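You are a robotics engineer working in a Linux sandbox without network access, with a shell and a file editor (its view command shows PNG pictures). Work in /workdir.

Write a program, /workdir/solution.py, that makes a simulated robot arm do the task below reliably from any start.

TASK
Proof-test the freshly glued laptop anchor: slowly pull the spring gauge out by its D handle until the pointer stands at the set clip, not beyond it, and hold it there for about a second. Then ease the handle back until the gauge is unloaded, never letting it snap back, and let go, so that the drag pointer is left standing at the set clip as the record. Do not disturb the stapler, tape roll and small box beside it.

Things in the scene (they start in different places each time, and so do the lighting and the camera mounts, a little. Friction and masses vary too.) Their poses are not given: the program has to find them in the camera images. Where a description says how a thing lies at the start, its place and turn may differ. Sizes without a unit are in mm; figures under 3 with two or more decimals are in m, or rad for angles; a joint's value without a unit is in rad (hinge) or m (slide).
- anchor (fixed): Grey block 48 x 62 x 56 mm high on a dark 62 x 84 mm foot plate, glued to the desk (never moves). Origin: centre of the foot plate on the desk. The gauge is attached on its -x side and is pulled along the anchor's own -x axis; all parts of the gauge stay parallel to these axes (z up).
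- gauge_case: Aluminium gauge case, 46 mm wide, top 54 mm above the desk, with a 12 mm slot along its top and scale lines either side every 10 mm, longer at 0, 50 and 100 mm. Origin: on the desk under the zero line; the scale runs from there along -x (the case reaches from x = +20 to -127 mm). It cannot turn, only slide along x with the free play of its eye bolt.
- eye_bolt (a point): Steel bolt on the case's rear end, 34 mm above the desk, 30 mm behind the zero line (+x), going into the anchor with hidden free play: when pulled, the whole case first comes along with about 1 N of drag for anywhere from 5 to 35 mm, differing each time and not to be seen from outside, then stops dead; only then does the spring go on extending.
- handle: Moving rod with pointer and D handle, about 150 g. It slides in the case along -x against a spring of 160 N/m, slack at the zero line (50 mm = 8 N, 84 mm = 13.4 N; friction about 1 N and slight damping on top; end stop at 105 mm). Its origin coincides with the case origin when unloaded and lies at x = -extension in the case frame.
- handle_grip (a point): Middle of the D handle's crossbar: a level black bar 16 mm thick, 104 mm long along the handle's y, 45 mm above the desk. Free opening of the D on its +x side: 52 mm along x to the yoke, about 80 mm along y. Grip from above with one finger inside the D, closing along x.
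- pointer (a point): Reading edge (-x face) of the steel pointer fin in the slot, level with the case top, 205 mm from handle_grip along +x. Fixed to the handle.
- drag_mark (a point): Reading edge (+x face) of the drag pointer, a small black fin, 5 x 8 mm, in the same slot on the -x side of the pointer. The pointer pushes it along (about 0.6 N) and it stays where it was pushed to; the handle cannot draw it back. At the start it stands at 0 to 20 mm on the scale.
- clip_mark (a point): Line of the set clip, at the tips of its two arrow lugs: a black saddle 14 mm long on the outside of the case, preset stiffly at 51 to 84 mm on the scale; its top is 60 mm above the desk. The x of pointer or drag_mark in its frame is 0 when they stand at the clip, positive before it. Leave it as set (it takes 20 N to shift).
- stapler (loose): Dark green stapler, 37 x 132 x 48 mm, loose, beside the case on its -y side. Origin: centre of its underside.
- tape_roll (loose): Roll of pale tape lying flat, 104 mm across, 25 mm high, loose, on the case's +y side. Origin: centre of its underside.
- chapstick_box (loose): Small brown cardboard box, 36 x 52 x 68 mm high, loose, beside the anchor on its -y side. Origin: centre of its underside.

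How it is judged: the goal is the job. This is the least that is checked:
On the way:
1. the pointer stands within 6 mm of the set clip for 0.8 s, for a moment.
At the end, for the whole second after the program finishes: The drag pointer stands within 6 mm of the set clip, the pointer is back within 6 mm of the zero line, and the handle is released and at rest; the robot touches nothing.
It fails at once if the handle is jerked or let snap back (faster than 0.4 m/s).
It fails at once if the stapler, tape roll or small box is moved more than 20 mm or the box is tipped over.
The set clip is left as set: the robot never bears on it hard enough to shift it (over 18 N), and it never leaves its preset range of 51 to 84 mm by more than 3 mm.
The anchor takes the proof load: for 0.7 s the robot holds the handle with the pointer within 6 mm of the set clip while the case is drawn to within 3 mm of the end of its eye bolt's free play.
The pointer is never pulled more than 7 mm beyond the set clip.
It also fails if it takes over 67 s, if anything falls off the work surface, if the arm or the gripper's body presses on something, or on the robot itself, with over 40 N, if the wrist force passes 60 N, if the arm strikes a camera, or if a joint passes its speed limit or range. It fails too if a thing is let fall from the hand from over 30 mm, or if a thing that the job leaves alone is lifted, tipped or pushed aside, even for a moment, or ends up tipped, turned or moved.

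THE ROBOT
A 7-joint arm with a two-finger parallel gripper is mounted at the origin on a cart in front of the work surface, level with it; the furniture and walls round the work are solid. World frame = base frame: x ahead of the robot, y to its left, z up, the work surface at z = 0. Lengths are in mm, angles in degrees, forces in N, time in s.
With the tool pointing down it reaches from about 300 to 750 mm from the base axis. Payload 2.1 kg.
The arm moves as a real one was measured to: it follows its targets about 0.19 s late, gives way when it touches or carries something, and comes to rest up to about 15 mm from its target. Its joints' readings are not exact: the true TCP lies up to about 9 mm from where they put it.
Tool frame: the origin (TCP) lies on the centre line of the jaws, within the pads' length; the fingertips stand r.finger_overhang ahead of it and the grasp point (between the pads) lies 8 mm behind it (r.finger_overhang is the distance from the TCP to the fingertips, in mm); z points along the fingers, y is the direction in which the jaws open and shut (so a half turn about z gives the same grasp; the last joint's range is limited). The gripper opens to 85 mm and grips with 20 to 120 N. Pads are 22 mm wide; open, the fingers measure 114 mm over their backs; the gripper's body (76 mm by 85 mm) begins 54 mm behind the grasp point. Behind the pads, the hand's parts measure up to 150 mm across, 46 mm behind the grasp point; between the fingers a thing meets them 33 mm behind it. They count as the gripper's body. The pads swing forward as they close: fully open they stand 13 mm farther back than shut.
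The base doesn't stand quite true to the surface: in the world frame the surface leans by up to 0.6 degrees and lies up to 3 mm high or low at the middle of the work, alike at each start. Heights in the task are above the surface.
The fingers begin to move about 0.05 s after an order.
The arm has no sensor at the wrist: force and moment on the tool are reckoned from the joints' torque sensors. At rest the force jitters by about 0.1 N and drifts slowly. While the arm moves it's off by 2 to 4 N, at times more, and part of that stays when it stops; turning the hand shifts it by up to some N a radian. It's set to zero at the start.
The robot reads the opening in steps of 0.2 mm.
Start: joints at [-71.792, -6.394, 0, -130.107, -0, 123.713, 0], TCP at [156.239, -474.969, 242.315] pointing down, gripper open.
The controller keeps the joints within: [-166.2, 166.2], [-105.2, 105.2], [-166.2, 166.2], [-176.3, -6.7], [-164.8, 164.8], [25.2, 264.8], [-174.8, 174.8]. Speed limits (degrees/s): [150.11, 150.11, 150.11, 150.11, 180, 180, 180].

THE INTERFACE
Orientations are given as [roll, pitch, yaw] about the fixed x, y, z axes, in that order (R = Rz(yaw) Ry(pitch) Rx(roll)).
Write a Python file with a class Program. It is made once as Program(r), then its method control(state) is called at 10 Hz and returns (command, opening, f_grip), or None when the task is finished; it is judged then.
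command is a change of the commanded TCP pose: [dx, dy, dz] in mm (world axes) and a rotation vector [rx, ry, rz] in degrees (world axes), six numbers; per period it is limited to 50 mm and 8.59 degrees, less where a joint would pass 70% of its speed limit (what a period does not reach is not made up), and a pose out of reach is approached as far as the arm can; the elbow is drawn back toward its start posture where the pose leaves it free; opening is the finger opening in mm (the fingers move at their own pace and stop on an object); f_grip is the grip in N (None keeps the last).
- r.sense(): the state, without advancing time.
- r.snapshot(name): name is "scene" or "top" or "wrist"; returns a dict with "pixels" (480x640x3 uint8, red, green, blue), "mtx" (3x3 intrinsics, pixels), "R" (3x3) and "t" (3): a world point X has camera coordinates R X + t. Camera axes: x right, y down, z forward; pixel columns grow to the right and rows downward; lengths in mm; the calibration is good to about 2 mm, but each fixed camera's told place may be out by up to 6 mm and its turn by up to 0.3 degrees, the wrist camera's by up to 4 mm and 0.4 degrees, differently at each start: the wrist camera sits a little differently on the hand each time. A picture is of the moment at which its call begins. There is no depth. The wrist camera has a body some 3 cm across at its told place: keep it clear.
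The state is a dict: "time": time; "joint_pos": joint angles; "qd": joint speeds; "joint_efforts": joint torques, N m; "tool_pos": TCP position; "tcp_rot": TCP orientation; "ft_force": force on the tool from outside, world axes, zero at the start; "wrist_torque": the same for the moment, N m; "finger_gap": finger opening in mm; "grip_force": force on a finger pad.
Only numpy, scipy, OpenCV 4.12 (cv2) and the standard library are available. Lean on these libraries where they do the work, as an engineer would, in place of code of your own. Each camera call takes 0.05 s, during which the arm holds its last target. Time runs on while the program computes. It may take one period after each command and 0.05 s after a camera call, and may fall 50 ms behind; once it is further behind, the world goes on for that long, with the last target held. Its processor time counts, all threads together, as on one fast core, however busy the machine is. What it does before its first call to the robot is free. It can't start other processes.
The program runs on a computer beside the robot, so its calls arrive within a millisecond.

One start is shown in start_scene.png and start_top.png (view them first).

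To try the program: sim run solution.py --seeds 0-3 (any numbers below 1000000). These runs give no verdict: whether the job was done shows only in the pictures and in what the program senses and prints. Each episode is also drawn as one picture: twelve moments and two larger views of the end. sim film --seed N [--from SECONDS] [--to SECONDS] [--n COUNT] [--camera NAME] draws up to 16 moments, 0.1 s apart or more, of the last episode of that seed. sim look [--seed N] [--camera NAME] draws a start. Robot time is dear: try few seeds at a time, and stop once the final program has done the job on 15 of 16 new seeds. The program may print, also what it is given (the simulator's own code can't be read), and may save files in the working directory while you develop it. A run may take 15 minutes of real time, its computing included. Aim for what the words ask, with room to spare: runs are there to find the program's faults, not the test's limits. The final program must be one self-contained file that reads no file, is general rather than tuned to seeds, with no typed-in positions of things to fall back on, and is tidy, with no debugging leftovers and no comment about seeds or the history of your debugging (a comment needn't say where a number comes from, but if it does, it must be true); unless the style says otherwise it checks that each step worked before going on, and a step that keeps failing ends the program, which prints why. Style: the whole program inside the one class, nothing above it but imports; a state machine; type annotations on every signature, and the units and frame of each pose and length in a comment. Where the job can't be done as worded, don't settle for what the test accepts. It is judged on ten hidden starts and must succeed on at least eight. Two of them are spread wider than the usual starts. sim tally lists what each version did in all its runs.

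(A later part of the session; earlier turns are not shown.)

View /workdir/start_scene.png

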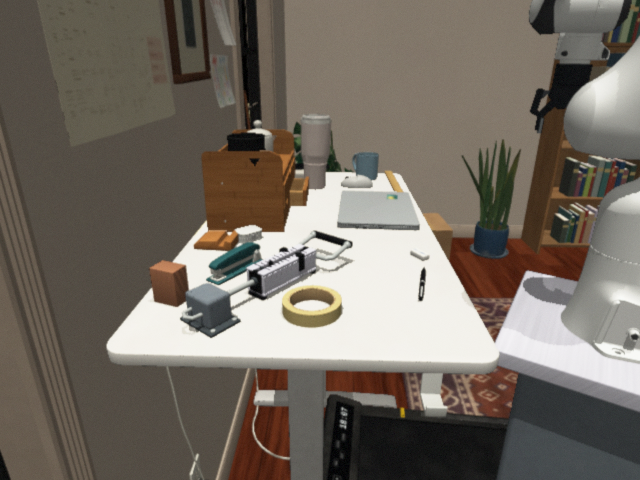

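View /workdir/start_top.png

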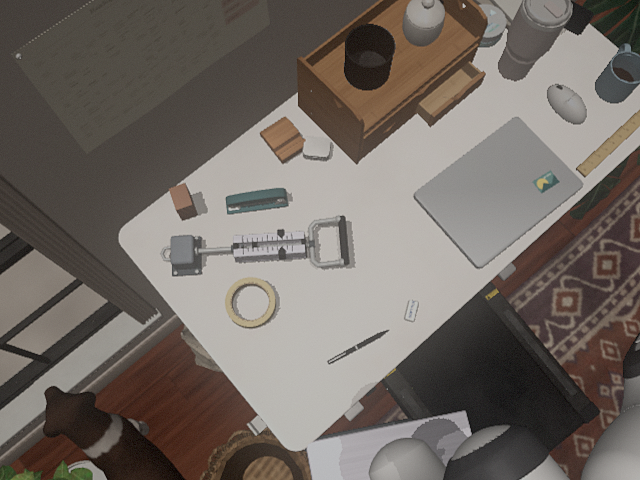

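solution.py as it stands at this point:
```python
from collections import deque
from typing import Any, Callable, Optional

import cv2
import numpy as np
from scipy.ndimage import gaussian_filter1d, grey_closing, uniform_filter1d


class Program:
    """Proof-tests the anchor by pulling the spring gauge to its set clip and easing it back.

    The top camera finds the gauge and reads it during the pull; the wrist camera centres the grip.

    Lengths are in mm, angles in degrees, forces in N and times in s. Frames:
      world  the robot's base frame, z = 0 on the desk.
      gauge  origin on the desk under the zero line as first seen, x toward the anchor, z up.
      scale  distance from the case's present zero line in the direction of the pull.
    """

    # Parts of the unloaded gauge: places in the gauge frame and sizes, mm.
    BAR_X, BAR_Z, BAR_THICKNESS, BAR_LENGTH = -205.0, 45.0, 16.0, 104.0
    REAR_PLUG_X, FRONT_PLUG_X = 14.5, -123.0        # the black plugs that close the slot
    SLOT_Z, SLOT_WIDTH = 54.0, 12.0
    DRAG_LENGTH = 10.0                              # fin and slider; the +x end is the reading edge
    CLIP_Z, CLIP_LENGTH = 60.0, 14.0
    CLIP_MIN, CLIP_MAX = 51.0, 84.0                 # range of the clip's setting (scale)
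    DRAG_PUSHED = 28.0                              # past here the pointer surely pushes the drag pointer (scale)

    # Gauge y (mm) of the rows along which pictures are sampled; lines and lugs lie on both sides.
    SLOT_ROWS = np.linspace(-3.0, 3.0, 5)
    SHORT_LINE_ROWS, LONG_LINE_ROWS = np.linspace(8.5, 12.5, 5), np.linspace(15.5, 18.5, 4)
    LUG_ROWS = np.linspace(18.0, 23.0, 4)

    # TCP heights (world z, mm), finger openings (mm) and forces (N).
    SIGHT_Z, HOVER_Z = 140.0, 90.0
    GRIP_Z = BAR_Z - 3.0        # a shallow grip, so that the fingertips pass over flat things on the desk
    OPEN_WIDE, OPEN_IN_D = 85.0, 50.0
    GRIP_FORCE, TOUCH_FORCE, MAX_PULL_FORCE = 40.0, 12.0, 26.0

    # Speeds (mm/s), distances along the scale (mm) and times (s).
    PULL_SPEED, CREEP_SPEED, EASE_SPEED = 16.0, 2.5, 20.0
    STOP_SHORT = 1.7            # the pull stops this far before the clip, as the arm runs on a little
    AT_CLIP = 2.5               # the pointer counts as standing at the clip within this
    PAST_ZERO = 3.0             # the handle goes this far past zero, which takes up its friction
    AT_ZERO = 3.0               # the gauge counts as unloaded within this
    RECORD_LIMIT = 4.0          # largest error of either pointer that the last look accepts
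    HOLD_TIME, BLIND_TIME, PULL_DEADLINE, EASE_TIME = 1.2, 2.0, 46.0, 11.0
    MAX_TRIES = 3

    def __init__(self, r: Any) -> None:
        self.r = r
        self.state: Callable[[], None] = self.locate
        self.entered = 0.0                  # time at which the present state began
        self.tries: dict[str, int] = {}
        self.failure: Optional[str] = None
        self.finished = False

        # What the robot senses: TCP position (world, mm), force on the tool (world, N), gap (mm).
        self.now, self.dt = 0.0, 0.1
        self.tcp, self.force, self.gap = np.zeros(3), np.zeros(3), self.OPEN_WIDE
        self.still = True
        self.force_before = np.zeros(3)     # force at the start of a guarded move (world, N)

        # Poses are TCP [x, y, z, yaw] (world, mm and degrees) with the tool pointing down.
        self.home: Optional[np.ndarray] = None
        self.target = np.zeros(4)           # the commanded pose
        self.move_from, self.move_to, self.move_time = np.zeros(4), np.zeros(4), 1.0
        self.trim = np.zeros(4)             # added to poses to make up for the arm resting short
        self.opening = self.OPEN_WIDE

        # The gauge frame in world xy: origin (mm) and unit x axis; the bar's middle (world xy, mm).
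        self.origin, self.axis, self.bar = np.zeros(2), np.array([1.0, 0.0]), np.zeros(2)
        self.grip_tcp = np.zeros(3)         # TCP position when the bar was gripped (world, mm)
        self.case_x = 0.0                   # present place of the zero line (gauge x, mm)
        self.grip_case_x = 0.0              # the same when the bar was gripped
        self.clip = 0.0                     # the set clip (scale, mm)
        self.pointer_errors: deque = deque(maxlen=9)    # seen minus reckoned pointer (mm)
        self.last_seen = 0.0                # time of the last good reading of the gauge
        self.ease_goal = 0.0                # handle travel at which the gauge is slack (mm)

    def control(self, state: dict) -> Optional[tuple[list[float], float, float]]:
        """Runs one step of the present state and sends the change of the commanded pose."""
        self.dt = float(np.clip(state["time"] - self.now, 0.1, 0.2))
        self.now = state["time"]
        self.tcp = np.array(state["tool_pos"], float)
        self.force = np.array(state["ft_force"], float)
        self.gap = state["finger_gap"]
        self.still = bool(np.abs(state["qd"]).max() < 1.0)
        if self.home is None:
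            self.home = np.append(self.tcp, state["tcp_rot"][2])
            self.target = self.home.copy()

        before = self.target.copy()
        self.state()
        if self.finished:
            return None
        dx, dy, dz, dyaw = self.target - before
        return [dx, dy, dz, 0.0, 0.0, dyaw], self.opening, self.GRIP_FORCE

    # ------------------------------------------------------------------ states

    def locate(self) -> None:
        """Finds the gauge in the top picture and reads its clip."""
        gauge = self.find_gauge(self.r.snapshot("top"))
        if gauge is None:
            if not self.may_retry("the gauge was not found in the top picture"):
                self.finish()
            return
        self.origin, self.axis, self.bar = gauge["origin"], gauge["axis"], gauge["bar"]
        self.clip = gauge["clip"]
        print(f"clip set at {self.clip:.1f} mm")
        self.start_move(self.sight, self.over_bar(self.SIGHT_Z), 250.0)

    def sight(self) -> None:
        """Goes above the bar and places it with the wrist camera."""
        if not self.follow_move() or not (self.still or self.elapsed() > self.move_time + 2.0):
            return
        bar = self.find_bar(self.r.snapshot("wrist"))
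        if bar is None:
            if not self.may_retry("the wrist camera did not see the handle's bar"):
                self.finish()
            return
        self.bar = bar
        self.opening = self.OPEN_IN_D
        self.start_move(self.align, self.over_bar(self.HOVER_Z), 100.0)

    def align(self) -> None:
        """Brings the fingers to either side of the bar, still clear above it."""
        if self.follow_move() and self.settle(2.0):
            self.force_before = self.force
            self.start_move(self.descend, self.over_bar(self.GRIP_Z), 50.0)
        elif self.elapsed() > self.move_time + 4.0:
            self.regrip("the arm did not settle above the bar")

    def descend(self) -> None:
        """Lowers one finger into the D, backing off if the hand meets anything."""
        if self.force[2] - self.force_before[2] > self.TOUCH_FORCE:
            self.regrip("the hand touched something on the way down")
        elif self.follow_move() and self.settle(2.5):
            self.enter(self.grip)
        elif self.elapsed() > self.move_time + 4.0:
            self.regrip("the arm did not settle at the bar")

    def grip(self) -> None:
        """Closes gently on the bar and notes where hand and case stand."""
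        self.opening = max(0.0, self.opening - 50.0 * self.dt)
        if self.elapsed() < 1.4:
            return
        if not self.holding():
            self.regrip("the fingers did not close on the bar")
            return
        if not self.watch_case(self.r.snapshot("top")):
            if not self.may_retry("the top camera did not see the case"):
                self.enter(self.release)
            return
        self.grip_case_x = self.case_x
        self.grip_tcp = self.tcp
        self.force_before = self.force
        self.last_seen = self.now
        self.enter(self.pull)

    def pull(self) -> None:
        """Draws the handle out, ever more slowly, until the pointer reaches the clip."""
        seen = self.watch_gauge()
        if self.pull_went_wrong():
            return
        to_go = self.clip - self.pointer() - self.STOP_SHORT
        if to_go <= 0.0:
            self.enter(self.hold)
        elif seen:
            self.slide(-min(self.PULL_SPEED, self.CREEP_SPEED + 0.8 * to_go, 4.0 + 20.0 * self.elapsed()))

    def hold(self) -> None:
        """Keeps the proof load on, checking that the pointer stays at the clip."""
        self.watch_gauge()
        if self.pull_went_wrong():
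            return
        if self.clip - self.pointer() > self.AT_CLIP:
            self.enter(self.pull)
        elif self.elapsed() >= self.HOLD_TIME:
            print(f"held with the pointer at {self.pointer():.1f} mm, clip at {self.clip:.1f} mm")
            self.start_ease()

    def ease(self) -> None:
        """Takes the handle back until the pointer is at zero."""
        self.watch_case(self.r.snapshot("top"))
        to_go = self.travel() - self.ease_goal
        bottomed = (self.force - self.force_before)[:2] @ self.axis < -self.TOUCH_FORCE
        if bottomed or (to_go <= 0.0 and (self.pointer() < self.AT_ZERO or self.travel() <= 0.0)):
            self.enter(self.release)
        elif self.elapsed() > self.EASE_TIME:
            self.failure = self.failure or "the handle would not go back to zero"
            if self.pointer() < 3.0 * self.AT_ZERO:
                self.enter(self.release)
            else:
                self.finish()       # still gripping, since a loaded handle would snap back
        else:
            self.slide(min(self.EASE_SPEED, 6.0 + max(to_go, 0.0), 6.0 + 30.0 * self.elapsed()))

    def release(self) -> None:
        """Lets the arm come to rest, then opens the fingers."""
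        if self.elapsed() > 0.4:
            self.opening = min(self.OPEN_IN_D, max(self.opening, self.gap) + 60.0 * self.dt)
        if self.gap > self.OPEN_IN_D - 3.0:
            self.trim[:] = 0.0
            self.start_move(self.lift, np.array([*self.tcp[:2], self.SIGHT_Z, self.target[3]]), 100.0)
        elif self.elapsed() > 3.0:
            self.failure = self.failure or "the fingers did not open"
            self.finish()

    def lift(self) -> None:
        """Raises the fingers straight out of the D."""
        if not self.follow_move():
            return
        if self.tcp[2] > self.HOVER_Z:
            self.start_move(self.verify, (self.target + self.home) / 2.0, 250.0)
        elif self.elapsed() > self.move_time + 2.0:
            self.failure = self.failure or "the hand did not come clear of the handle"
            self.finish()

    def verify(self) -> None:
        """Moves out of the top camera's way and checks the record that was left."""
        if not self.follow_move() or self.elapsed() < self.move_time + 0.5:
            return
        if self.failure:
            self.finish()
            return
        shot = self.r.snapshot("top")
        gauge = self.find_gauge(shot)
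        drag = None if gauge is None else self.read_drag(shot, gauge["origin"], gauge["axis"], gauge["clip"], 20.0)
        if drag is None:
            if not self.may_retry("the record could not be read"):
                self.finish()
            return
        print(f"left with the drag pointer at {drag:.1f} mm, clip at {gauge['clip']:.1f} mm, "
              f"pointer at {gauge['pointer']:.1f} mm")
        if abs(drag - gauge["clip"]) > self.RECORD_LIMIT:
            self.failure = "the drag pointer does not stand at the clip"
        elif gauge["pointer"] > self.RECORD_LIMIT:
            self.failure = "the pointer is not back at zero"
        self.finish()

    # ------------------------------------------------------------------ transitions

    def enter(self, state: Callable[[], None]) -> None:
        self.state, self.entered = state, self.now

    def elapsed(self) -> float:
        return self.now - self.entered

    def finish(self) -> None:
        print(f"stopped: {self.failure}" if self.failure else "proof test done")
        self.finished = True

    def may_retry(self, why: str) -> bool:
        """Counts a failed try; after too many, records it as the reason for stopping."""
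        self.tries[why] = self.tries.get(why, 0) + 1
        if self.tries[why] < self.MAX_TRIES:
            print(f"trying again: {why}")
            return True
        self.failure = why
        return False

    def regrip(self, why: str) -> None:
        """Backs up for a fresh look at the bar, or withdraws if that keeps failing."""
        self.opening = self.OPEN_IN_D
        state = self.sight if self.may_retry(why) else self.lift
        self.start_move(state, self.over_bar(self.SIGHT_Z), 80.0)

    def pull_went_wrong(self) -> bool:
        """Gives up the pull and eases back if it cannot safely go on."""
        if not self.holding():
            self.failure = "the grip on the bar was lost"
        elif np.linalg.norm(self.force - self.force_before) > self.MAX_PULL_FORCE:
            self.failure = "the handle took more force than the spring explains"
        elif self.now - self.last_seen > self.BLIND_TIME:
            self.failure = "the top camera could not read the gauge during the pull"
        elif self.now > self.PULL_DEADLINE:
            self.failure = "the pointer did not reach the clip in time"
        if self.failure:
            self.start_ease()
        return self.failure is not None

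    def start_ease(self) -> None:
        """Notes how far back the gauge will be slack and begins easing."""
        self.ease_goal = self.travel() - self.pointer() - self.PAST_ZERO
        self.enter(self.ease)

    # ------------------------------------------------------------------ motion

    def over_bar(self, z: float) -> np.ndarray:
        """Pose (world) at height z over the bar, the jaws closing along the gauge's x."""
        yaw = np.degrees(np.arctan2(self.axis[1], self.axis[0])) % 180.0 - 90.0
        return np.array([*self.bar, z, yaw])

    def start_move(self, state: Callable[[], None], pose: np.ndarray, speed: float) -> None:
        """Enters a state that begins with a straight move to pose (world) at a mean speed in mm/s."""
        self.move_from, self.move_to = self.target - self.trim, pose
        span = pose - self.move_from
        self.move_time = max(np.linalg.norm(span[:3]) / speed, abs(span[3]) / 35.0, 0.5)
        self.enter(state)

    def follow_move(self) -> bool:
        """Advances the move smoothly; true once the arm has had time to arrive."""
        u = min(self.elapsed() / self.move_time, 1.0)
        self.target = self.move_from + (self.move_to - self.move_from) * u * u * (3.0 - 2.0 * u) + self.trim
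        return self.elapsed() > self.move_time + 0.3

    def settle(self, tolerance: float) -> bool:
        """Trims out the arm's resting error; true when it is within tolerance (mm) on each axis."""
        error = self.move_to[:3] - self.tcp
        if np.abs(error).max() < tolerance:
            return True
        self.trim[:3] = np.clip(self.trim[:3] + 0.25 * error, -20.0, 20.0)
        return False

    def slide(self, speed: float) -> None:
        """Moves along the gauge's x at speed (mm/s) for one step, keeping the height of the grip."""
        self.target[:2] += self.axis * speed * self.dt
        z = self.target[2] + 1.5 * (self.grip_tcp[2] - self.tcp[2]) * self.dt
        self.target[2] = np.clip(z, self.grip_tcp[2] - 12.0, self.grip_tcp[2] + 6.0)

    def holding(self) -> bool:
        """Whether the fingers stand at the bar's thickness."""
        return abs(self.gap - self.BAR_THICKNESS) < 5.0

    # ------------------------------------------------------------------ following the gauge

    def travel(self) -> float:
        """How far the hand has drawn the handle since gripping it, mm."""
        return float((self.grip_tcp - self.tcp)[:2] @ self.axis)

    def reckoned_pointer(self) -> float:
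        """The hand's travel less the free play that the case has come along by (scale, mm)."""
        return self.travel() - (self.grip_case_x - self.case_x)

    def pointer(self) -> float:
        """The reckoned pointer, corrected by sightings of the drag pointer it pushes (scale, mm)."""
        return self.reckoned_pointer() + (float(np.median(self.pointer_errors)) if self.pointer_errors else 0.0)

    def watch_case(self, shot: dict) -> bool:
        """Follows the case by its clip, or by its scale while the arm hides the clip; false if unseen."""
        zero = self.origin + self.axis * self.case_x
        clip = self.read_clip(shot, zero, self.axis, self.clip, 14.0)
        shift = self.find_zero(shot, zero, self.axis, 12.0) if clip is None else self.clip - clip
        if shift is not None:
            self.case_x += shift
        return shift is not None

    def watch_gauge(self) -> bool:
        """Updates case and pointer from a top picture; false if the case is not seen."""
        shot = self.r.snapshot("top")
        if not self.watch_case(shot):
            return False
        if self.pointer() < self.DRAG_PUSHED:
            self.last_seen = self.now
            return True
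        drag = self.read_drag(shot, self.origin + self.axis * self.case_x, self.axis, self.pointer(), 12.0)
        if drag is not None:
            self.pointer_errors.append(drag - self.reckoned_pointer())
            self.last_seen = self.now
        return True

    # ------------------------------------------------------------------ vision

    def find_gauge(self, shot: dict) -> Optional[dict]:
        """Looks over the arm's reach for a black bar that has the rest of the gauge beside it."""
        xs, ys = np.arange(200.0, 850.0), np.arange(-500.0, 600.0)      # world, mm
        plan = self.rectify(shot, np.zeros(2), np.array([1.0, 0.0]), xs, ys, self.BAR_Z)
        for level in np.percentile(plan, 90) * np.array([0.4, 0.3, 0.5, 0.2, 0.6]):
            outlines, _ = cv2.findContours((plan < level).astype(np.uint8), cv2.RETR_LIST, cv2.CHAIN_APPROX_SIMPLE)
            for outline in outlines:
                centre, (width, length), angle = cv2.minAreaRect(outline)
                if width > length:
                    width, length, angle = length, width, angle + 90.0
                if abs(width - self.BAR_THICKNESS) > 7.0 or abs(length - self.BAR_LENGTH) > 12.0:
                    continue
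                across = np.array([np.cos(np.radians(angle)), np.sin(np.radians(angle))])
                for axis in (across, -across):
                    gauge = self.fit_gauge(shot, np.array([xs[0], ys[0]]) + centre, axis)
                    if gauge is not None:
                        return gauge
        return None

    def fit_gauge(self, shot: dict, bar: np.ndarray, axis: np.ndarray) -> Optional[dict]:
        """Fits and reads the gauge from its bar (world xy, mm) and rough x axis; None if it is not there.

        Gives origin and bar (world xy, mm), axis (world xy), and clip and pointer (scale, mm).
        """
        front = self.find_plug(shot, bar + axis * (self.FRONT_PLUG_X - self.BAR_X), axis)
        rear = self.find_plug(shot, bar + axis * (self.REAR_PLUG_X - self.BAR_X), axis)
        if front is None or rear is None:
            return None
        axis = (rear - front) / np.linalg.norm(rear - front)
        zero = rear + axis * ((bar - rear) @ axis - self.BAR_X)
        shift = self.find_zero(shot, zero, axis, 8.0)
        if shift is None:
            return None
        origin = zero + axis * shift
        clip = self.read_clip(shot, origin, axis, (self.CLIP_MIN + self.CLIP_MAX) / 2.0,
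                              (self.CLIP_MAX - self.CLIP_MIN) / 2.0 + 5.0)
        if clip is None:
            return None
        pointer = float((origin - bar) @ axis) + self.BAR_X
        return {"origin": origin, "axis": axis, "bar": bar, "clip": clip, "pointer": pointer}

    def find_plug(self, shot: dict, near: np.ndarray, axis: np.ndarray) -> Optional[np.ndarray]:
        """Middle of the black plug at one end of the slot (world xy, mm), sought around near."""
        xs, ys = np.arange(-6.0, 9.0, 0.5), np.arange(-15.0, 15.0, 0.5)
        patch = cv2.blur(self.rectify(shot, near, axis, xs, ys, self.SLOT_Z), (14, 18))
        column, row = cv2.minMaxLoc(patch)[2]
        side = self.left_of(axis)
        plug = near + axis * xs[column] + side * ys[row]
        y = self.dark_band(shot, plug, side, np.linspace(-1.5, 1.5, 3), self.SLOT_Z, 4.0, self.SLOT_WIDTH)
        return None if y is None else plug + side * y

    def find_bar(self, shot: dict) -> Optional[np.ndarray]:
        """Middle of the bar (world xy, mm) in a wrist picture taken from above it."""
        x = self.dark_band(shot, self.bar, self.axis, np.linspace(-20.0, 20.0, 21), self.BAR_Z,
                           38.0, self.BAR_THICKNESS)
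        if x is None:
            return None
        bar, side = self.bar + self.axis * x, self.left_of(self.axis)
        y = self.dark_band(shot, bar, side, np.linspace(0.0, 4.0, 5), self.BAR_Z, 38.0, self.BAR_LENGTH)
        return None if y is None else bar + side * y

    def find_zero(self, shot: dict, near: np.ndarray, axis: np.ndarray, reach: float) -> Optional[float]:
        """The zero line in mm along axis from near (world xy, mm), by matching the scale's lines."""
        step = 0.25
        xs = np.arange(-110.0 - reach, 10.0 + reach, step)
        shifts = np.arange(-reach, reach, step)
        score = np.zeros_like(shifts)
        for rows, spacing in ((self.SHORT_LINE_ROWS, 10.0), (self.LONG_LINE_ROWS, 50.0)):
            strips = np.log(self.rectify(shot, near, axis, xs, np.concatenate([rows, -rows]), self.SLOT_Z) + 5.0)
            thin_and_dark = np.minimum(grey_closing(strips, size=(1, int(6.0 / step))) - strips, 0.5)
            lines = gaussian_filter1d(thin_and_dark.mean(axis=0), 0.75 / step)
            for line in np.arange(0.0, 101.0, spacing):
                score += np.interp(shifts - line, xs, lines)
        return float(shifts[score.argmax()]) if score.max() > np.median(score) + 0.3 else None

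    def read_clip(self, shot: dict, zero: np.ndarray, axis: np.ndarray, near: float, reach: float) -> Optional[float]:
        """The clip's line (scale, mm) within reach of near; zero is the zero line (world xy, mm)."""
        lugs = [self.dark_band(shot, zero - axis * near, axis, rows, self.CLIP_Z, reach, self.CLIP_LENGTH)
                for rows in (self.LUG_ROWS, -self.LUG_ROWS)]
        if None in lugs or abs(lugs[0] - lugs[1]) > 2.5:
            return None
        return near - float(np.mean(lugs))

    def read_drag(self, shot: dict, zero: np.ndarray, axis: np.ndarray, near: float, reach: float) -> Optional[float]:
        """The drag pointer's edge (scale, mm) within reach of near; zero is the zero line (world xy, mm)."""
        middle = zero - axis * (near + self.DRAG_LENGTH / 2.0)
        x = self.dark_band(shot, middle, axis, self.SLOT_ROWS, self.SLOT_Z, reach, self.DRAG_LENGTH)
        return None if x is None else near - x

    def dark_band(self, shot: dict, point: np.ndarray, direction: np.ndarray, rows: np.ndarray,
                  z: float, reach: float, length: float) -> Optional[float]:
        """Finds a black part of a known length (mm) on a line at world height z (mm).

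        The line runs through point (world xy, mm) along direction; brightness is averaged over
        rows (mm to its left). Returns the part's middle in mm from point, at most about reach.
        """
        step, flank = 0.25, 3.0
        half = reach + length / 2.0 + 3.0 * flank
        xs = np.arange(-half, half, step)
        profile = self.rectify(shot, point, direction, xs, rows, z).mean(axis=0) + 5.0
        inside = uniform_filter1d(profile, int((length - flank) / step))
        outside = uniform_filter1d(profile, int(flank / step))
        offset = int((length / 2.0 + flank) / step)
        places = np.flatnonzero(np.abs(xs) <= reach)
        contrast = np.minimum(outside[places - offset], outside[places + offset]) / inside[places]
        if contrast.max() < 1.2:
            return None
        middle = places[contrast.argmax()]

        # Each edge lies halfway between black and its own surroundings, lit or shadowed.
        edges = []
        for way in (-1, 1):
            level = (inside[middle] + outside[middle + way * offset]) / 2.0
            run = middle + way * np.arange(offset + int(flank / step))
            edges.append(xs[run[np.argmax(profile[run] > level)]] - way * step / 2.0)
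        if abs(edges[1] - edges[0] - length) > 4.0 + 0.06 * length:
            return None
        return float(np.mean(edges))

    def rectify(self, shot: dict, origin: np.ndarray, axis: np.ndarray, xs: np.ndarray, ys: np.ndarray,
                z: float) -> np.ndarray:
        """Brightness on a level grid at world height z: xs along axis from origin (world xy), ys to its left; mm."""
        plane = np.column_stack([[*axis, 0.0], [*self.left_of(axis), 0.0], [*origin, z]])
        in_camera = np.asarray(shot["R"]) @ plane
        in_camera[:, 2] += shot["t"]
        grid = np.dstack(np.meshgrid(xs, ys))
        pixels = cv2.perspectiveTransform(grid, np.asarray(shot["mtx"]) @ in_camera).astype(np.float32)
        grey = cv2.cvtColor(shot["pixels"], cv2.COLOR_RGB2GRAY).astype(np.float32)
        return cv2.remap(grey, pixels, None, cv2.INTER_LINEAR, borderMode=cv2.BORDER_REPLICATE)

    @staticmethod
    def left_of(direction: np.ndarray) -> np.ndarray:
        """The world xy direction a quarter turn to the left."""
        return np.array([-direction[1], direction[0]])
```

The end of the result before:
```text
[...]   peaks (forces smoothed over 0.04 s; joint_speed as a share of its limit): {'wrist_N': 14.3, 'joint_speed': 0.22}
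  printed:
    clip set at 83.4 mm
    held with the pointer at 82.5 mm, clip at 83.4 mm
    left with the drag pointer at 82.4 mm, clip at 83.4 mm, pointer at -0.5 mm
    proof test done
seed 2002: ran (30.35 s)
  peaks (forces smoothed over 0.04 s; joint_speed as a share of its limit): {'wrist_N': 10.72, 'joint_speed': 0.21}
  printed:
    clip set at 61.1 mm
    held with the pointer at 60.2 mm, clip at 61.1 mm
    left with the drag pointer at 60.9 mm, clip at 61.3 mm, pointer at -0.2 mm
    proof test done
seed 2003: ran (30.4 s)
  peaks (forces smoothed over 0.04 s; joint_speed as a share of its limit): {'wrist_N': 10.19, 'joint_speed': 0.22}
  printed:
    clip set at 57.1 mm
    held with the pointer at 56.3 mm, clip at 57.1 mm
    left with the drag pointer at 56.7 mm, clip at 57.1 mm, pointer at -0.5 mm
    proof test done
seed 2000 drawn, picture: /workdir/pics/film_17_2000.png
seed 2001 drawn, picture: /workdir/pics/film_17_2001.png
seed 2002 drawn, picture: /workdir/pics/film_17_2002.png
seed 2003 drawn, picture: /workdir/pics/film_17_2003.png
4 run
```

```bash
cd /workdir; mkdir -p looks2; seq 200 319 | while read s; do f=$(sim look --seed $s --camera top | awk '{print $2}'); mv $f looks2/$s.png; done
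sed "s#looks/#looks2/#" t1.py > t2.py; python3 t2.py | grep looks2 > r2.txt; grep -c . r2.txt; grep -v '^\[0.0, 0.0\]' r2.txt; python3 - <<'E'
import re,numpy as np,pickle,glob,cv2
A=np.array([[float(x) for x in re.findall(r'-?\d+\.\d*',l.split('png')[1])] for l in open('r2.txt') if 'NONE' not in l]);print(A.min(0),A.max(0))
from solution import Program
p=Program(None);T=[]
for f in sorted(glob.glob('data/d_*')):
    D=pickle.load(open(f,'rb'));sh=[s for s in D['shots'] if s[1]=='sight'][0][4];T.append(sh['pixels']);p.axis=D['axis'];n=0;bad=0
    for a in range(-25,26,5):
        for b in range(-25,26,5):
            p.bar=D['bar']+[a,b];r=p.find_bar(sh);n+=1;bad+= r is None or np.linalg.norm(r-D['bar'])>3
    print(n,bad,D['bar']-(D['origin']-205*D['axis']))
cv2.imwrite('w.png',np.vstack([np.hstack(T[:3]),np.hstack(T[3:6])])[:,:,::-1])
E
```

View /workdir/w.png

```text
120
[ 429.9 -128.8  -10.9   50.8   -1.8   -3.8] [5.815e+02 6.800e+01 7.200e+00 8.290e+01 1.920e+01 2.000e-01]
121 0 [ -9.48782134 -11.39941822]
121 0 [ 1.19714599 -6.99277965]
121 0 [  2.01444899 -12.98356313]
121 0 [ 4.08878939 -3.94391117]
121 0 [ 7.76239231 -4.13501989]
121 0 [ 3.43165372 -8.58760029]
```

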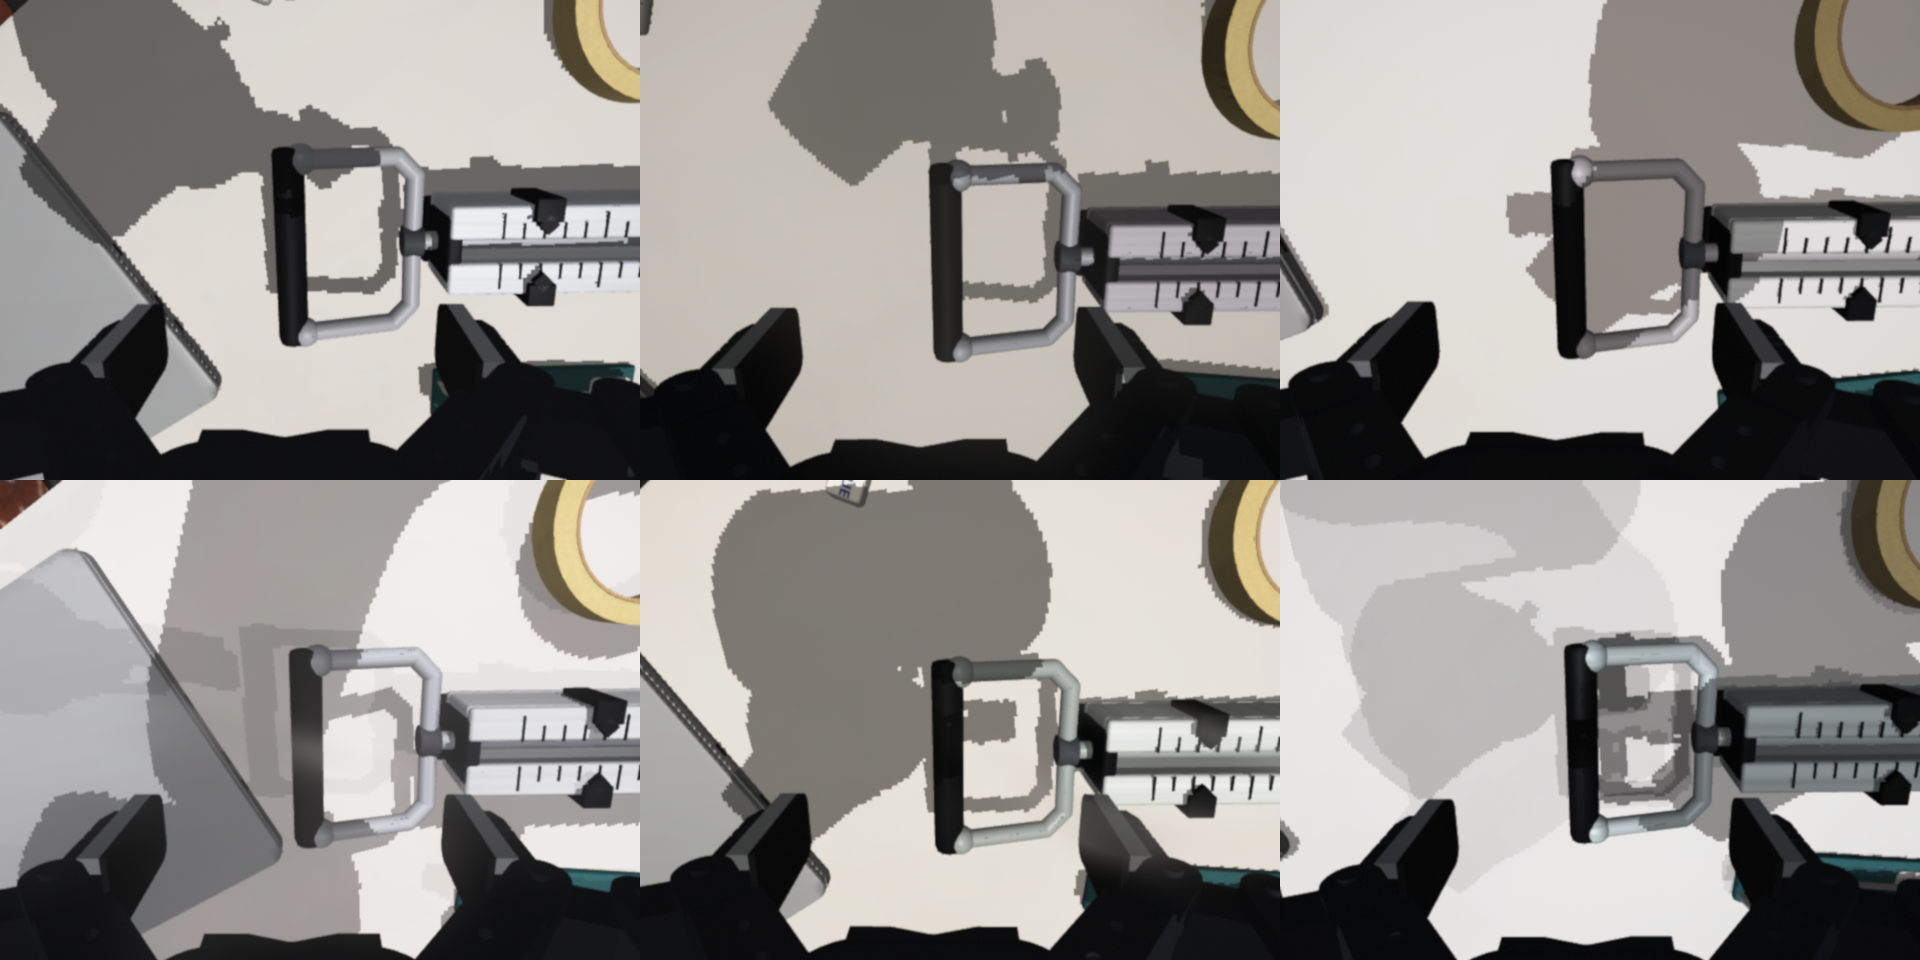

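```bash
cd /workdir; python3 - <<'E'
s=open('solution.py').read()
def rep(a,b):
    global s
    assert s.count(a)==1,(a,s.count(a)); s=s.replace(a,b)
rep("run = middle + way * np.arange(offset + int(flank / step))","run = middle + way * np.arange(max(0, offset - int(4.0 * flank / step)), offset + int(flank / step))")
rep("        # Each edge lies halfway between black and its own surroundings, lit or shadowed.\n","        # Each edge lies halfway between black and its own surroundings, lit or shadowed.\n        # Only the ends are searched, as haze may pale the middle of a long part.\n")
open('solution.py','w').write(s)
E
python3 t2.py | grep looks2 | diff - r2.txt | wc -l; sim run solution.py --seeds 3000-3007 | grep -v drawn
```

```text
0
seed 3000: ran (32.15 s)
  peaks (forces smoothed over 0.04 s; joint_speed as a share of its limit): {'wrist_N': 12.3, 'joint_speed': 0.2}
  printed:
    clip set at 70.8 mm
    held with the pointer at 70.5 mm, clip at 70.8 mm
    left with the drag pointer at 69.9 mm, clip at 70.6 mm, pointer at -0.2 mm
    proof test done
seed 3001: ran (31.05 s)
  peaks (forces smoothed over 0.04 s; joint_speed as a share of its limit): {'wrist_N': 11.51, 'joint_speed': 0.24}
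  printed:
    clip set at 66.1 mm
    held with the pointer at 64.7 mm, clip at 66.1 mm
    left with the drag pointer at 65.4 mm, clip at 66.1 mm, pointer at -0.5 mm
    proof test done
seed 3002: ran (31.25 s)
  peaks (forces smoothed over 0.04 s; joint_speed as a share of its limit): {'wrist_N': 13.06, 'joint_speed': 0.21}
  printed:
    clip set at 73.9 mm
    held with the pointer at 73.0 mm, clip at 73.9 mm
    left with the drag pointer at 74.5 mm, clip at 73.9 mm, pointer at -1.2 mm
    proof test done
seed 3003: ran (31.15 s)
  peaks (forces smoothed over 0.04 s; joint_speed as a share of its limit): {'wrist_N': 12.17, 'joint_speed': 0.22}
  printed:
    clip set at 69.9 mm
    held with the pointer at 69.0 mm, clip at 69.9 mm
    left with the drag pointer at 69.7 mm, clip at 69.7 mm, pointer at -0.8 mm
    proof test done
seed 3004: ran (34.0 s)
  peaks (forces smoothed over 0.04 s; joint_speed as a share of its limit): {'wrist_N': 13.9, 'joint_speed': 0.23}
  printed:
    clip set at 79.3 mm
    held with the pointer at 78.8 mm, clip at 79.3 mm
    left with the drag pointer at 79.8 mm, clip at 79.5 mm, pointer at -0.7 mm
    proof test done
seed 3005: ran (32.15 s)
  peaks (forces smoothed over 0.04 s; joint_speed as a share of its limit): {'wrist_N': 13.41, 'joint_speed': 0.21}
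  printed:
    clip set at 78.1 mm
    held with the pointer at 77.4 mm, clip at 78.1 mm
    left with the drag pointer at 77.2 mm, clip at 78.0 mm, pointer at -0.8 mm
    proof test done
seed 3006: ran (30.95 s)
  peaks (forces smoothed over 0.04 s; joint_speed as a share of its limit): {'wrist_N': 12.24, 'joint_speed': 0.21}
  printed:
    clip set at 70.2 mm
    held with the pointer at 69.4 mm, clip at 70.2 mm
    left with the drag pointer at 70.8 mm, clip at 70.3 mm, pointer at -0.5 mm
    proof test done
seed 3007: ran (30.95 s)
  peaks (forces smoothed over 0.04 s; joint_speed as a share of its limit): {'wrist_N': 11.57, 'joint_speed': 0.23}
  printed:
    clip set at 66.1 mm
    held with the pointer at 65.1 mm, clip at 66.1 mm
    left with the drag pointer at 65.7 mm, clip at 65.9 mm, pointer at -0.8 mm
    proof test done
8 run
```

```bash
cd /workdir; sim run solution.py --seeds 3008-3015 | grep -v drawn; sim tally; python3 - <<'E'
import glob,cv2,numpy as np
T=[]
for s in range(3000,3016):
    im=cv2.imread(glob.glob(f'pics/film_*_{s}.png')[0]);T.append(cv2.resize(im[675+120:675+330,600+110:600+430],None,fx=1.5,fy=1.5,interpolation=cv2.INTER_CUBIC))
cv2.imwrite('m.png',np.vstack([np.hstack(T[i:i+4]) for i in range(0,16,4)]))
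E
```

View /workdir/m.png

```text
seed 3008: ran (31.4 s)
  peaks (forces smoothed over 0.04 s; joint_speed as a share of its limit): {'wrist_N': 12.07, 'joint_speed': 0.22}
  printed:
    clip set at 68.0 mm
    held with the pointer at 67.7 mm, clip at 68.0 mm
    left with the drag pointer at 68.9 mm, clip at 67.9 mm, pointer at 0.0 mm
    proof test done
seed 3009: ran (28.75 s)
  peaks (forces smoothed over 0.04 s; joint_speed as a share of its limit): {'wrist_N': 10.13, 'joint_speed': 0.22}
  printed:
    clip set at 56.8 mm
    held with the pointer at 56.2 mm, clip at 56.8 mm
    left with the drag pointer at 56.6 mm, clip at 56.8 mm, pointer at 0.5 mm
    proof test done
seed 3010: ran (29.4 s)
  peaks (forces smoothed over 0.04 s; joint_speed as a share of its limit): {'wrist_N': 10.36, 'joint_speed': 0.23}
  printed:
    clip set at 56.7 mm
    held with the pointer at 56.1 mm, clip at 56.7 mm
    left with the drag pointer at 58.8 mm, clip at 57.2 mm, pointer at 0.0 mm
    proof test done
seed 3011: ran (29.35 s)
  peaks (forces smoothed over 0.04 s; joint_speed as a share of its limit): {'wrist_N': 9.5, 'joint_speed': 0.21}
  printed:
    clip set at 53.8 mm
    held with the pointer at 53.1 mm, clip at 53.8 mm
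    left with the drag pointer at 52.6 mm, clip at 53.4 mm, pointer at -0.2 mm
    proof test done
seed 3012: ran (29.25 s)
  peaks (forces smoothed over 0.04 s; joint_speed as a share of its limit): {'wrist_N': 10.82, 'joint_speed': 0.19}
  printed:
    clip set at 62.3 mm
    held with the pointer at 60.8 mm, clip at 62.3 mm
    left with the drag pointer at 60.8 mm, clip at 62.3 mm, pointer at -0.2 mm
    proof test done
seed 3013: ran (29.9 s)
  peaks (forces smoothed over 0.04 s; joint_speed as a share of its limit): {'wrist_N': 10.87, 'joint_speed': 0.21}
  printed:
    clip set at 62.1 mm
    held with the pointer at 61.3 mm, clip at 62.1 mm
    left with the drag pointer at 61.8 mm, clip at 62.1 mm, pointer at 0.0 mm
    proof test done
seed 3014: ran (31.55 s)
  peaks (forces smoothed over 0.04 s; joint_speed as a share of its limit): {'wrist_N': 13.71, 'joint_speed': 0.2}
  printed:
    clip set at 80.4 mm
    held with the pointer at 79.3 mm, clip at 80.4 mm
    left with the drag pointer at 78.6 mm, clip at 80.4 mm, pointer at -1.7 mm
    proof test done
seed 3015: ran (27.6 s)
  peaks (forces smoothed over 0.04 s; joint_speed as a share of its limit): {'wrist_N': 9.57, 'joint_speed': 0.23}
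  printed:
    clip set at 53.8 mm
    held with the pointer at 52.5 mm, clip at 53.8 mm
    left with the drag pointer at 53.3 mm, clip at 53.6 mm, pointer at -0.3 mm
    proof test done
8 run
version 1, probe0.py: 2 runs, on seeds 0-1; peak wrist force 0 N, highest fall 0 mm, largest shift of a thing to be left alone 0 mm
version 2, probe1.py: 2 runs, on seeds 0-1; peak wrist force 6 N, highest fall 0 mm, largest shift of a thing to be left alone 0 mm
version 3, dev.py: 3 runs, on seeds 100,127,129; peak wrist force 14 N, highest fall 0 mm, largest shift of a thing to be left alone 0 mm
version 4, dev.py: 3 runs, on seeds 102,116,131; peak wrist force 14 N, highest fall 0 mm, largest shift of a thing to be left alone 0 mm
version 5, dev.py: 3 runs, on seeds 106,122,130; peak wrist force 13 N, highest fall 0 mm, largest shift of a thing to be left alone 0 mm
version 6, solution.py: 4 runs, on seeds 2000-2003; peak wrist force 14 N, highest fall 0 mm, largest shift of a thing to be left alone 0 mm
version 7, solution.py as it stands: 16 runs, on seeds 3000-3015; peak wrist force 14 N, highest fall 0 mm, largest shift of a thing to be left alone 0 mm
```

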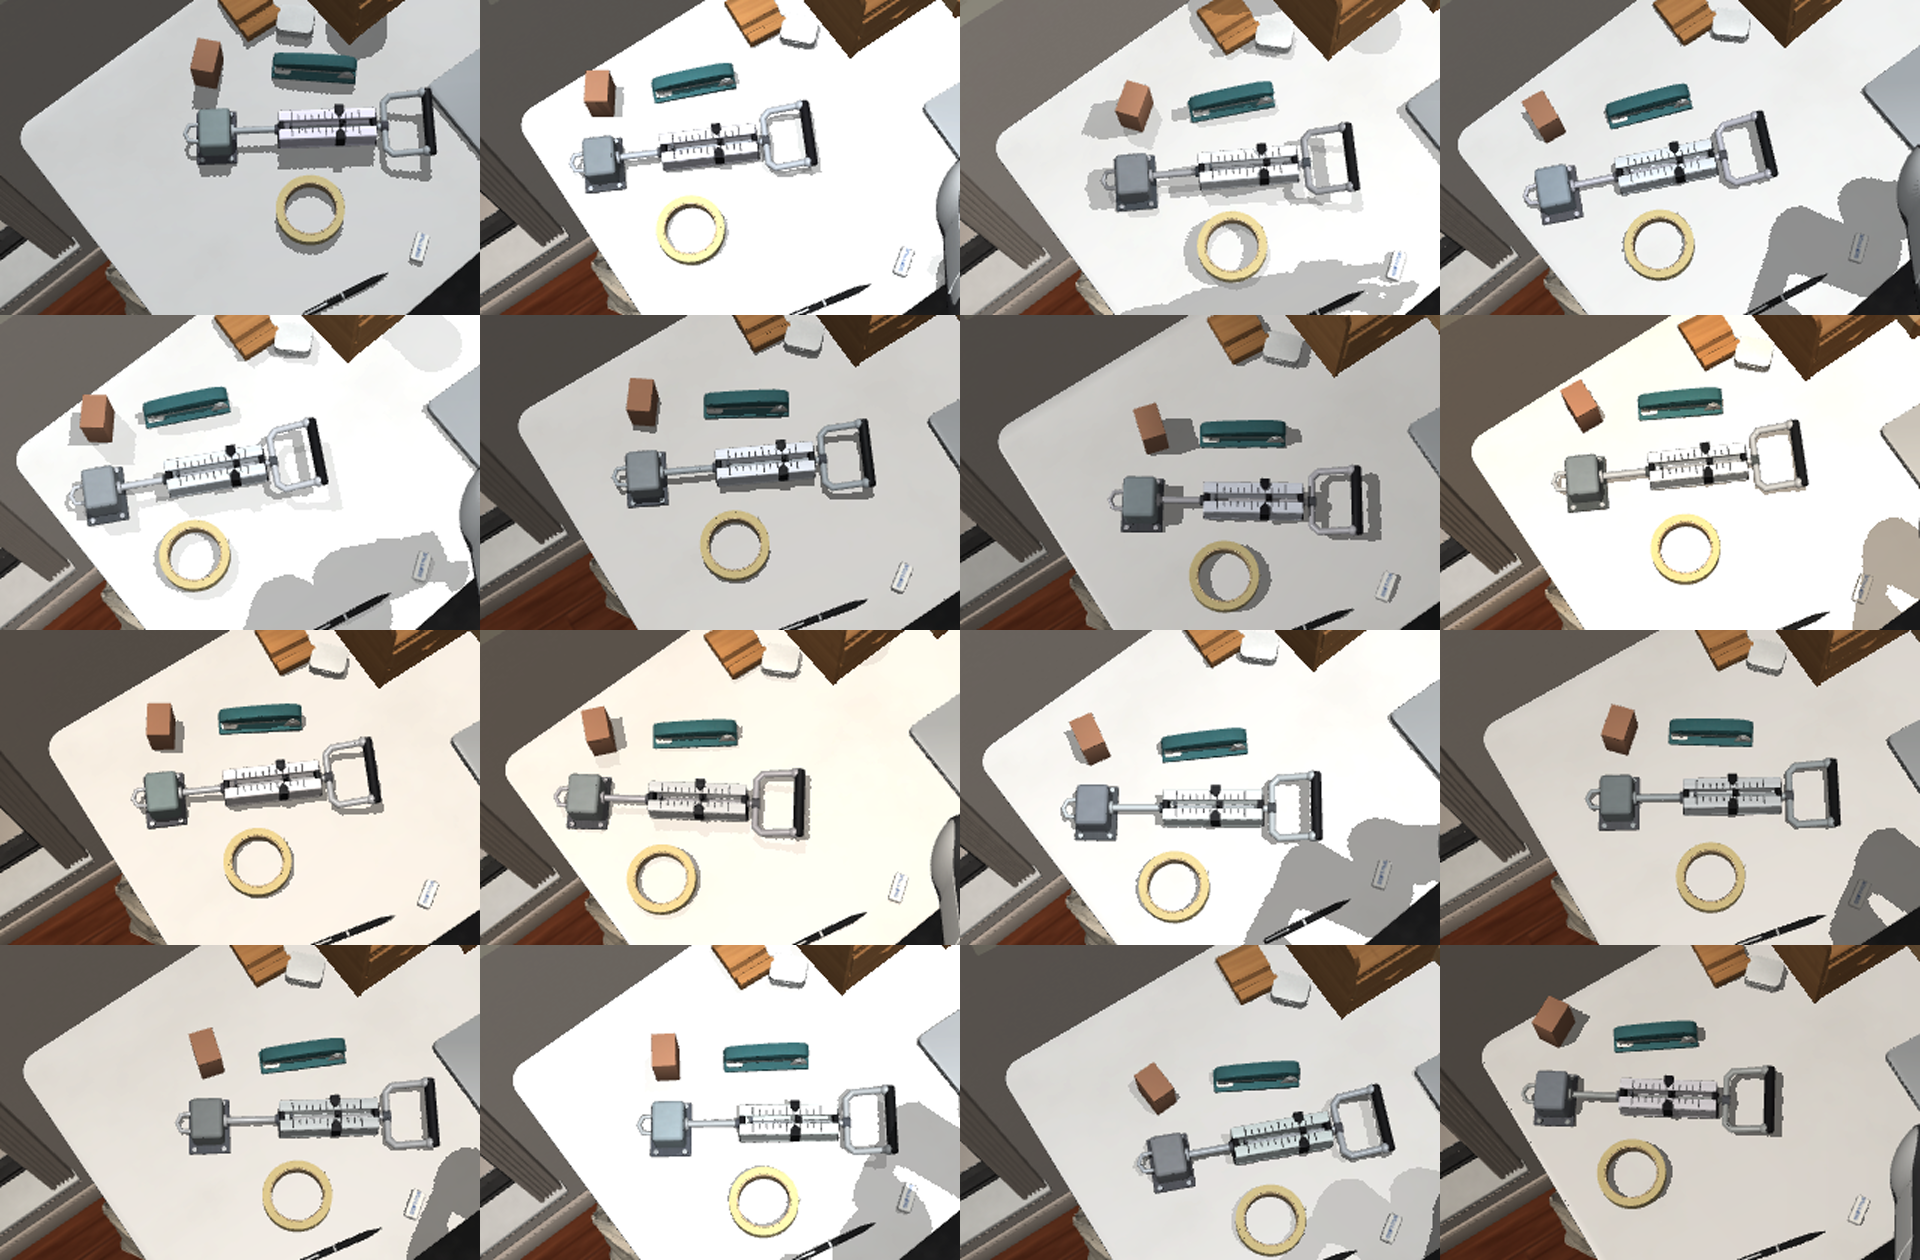

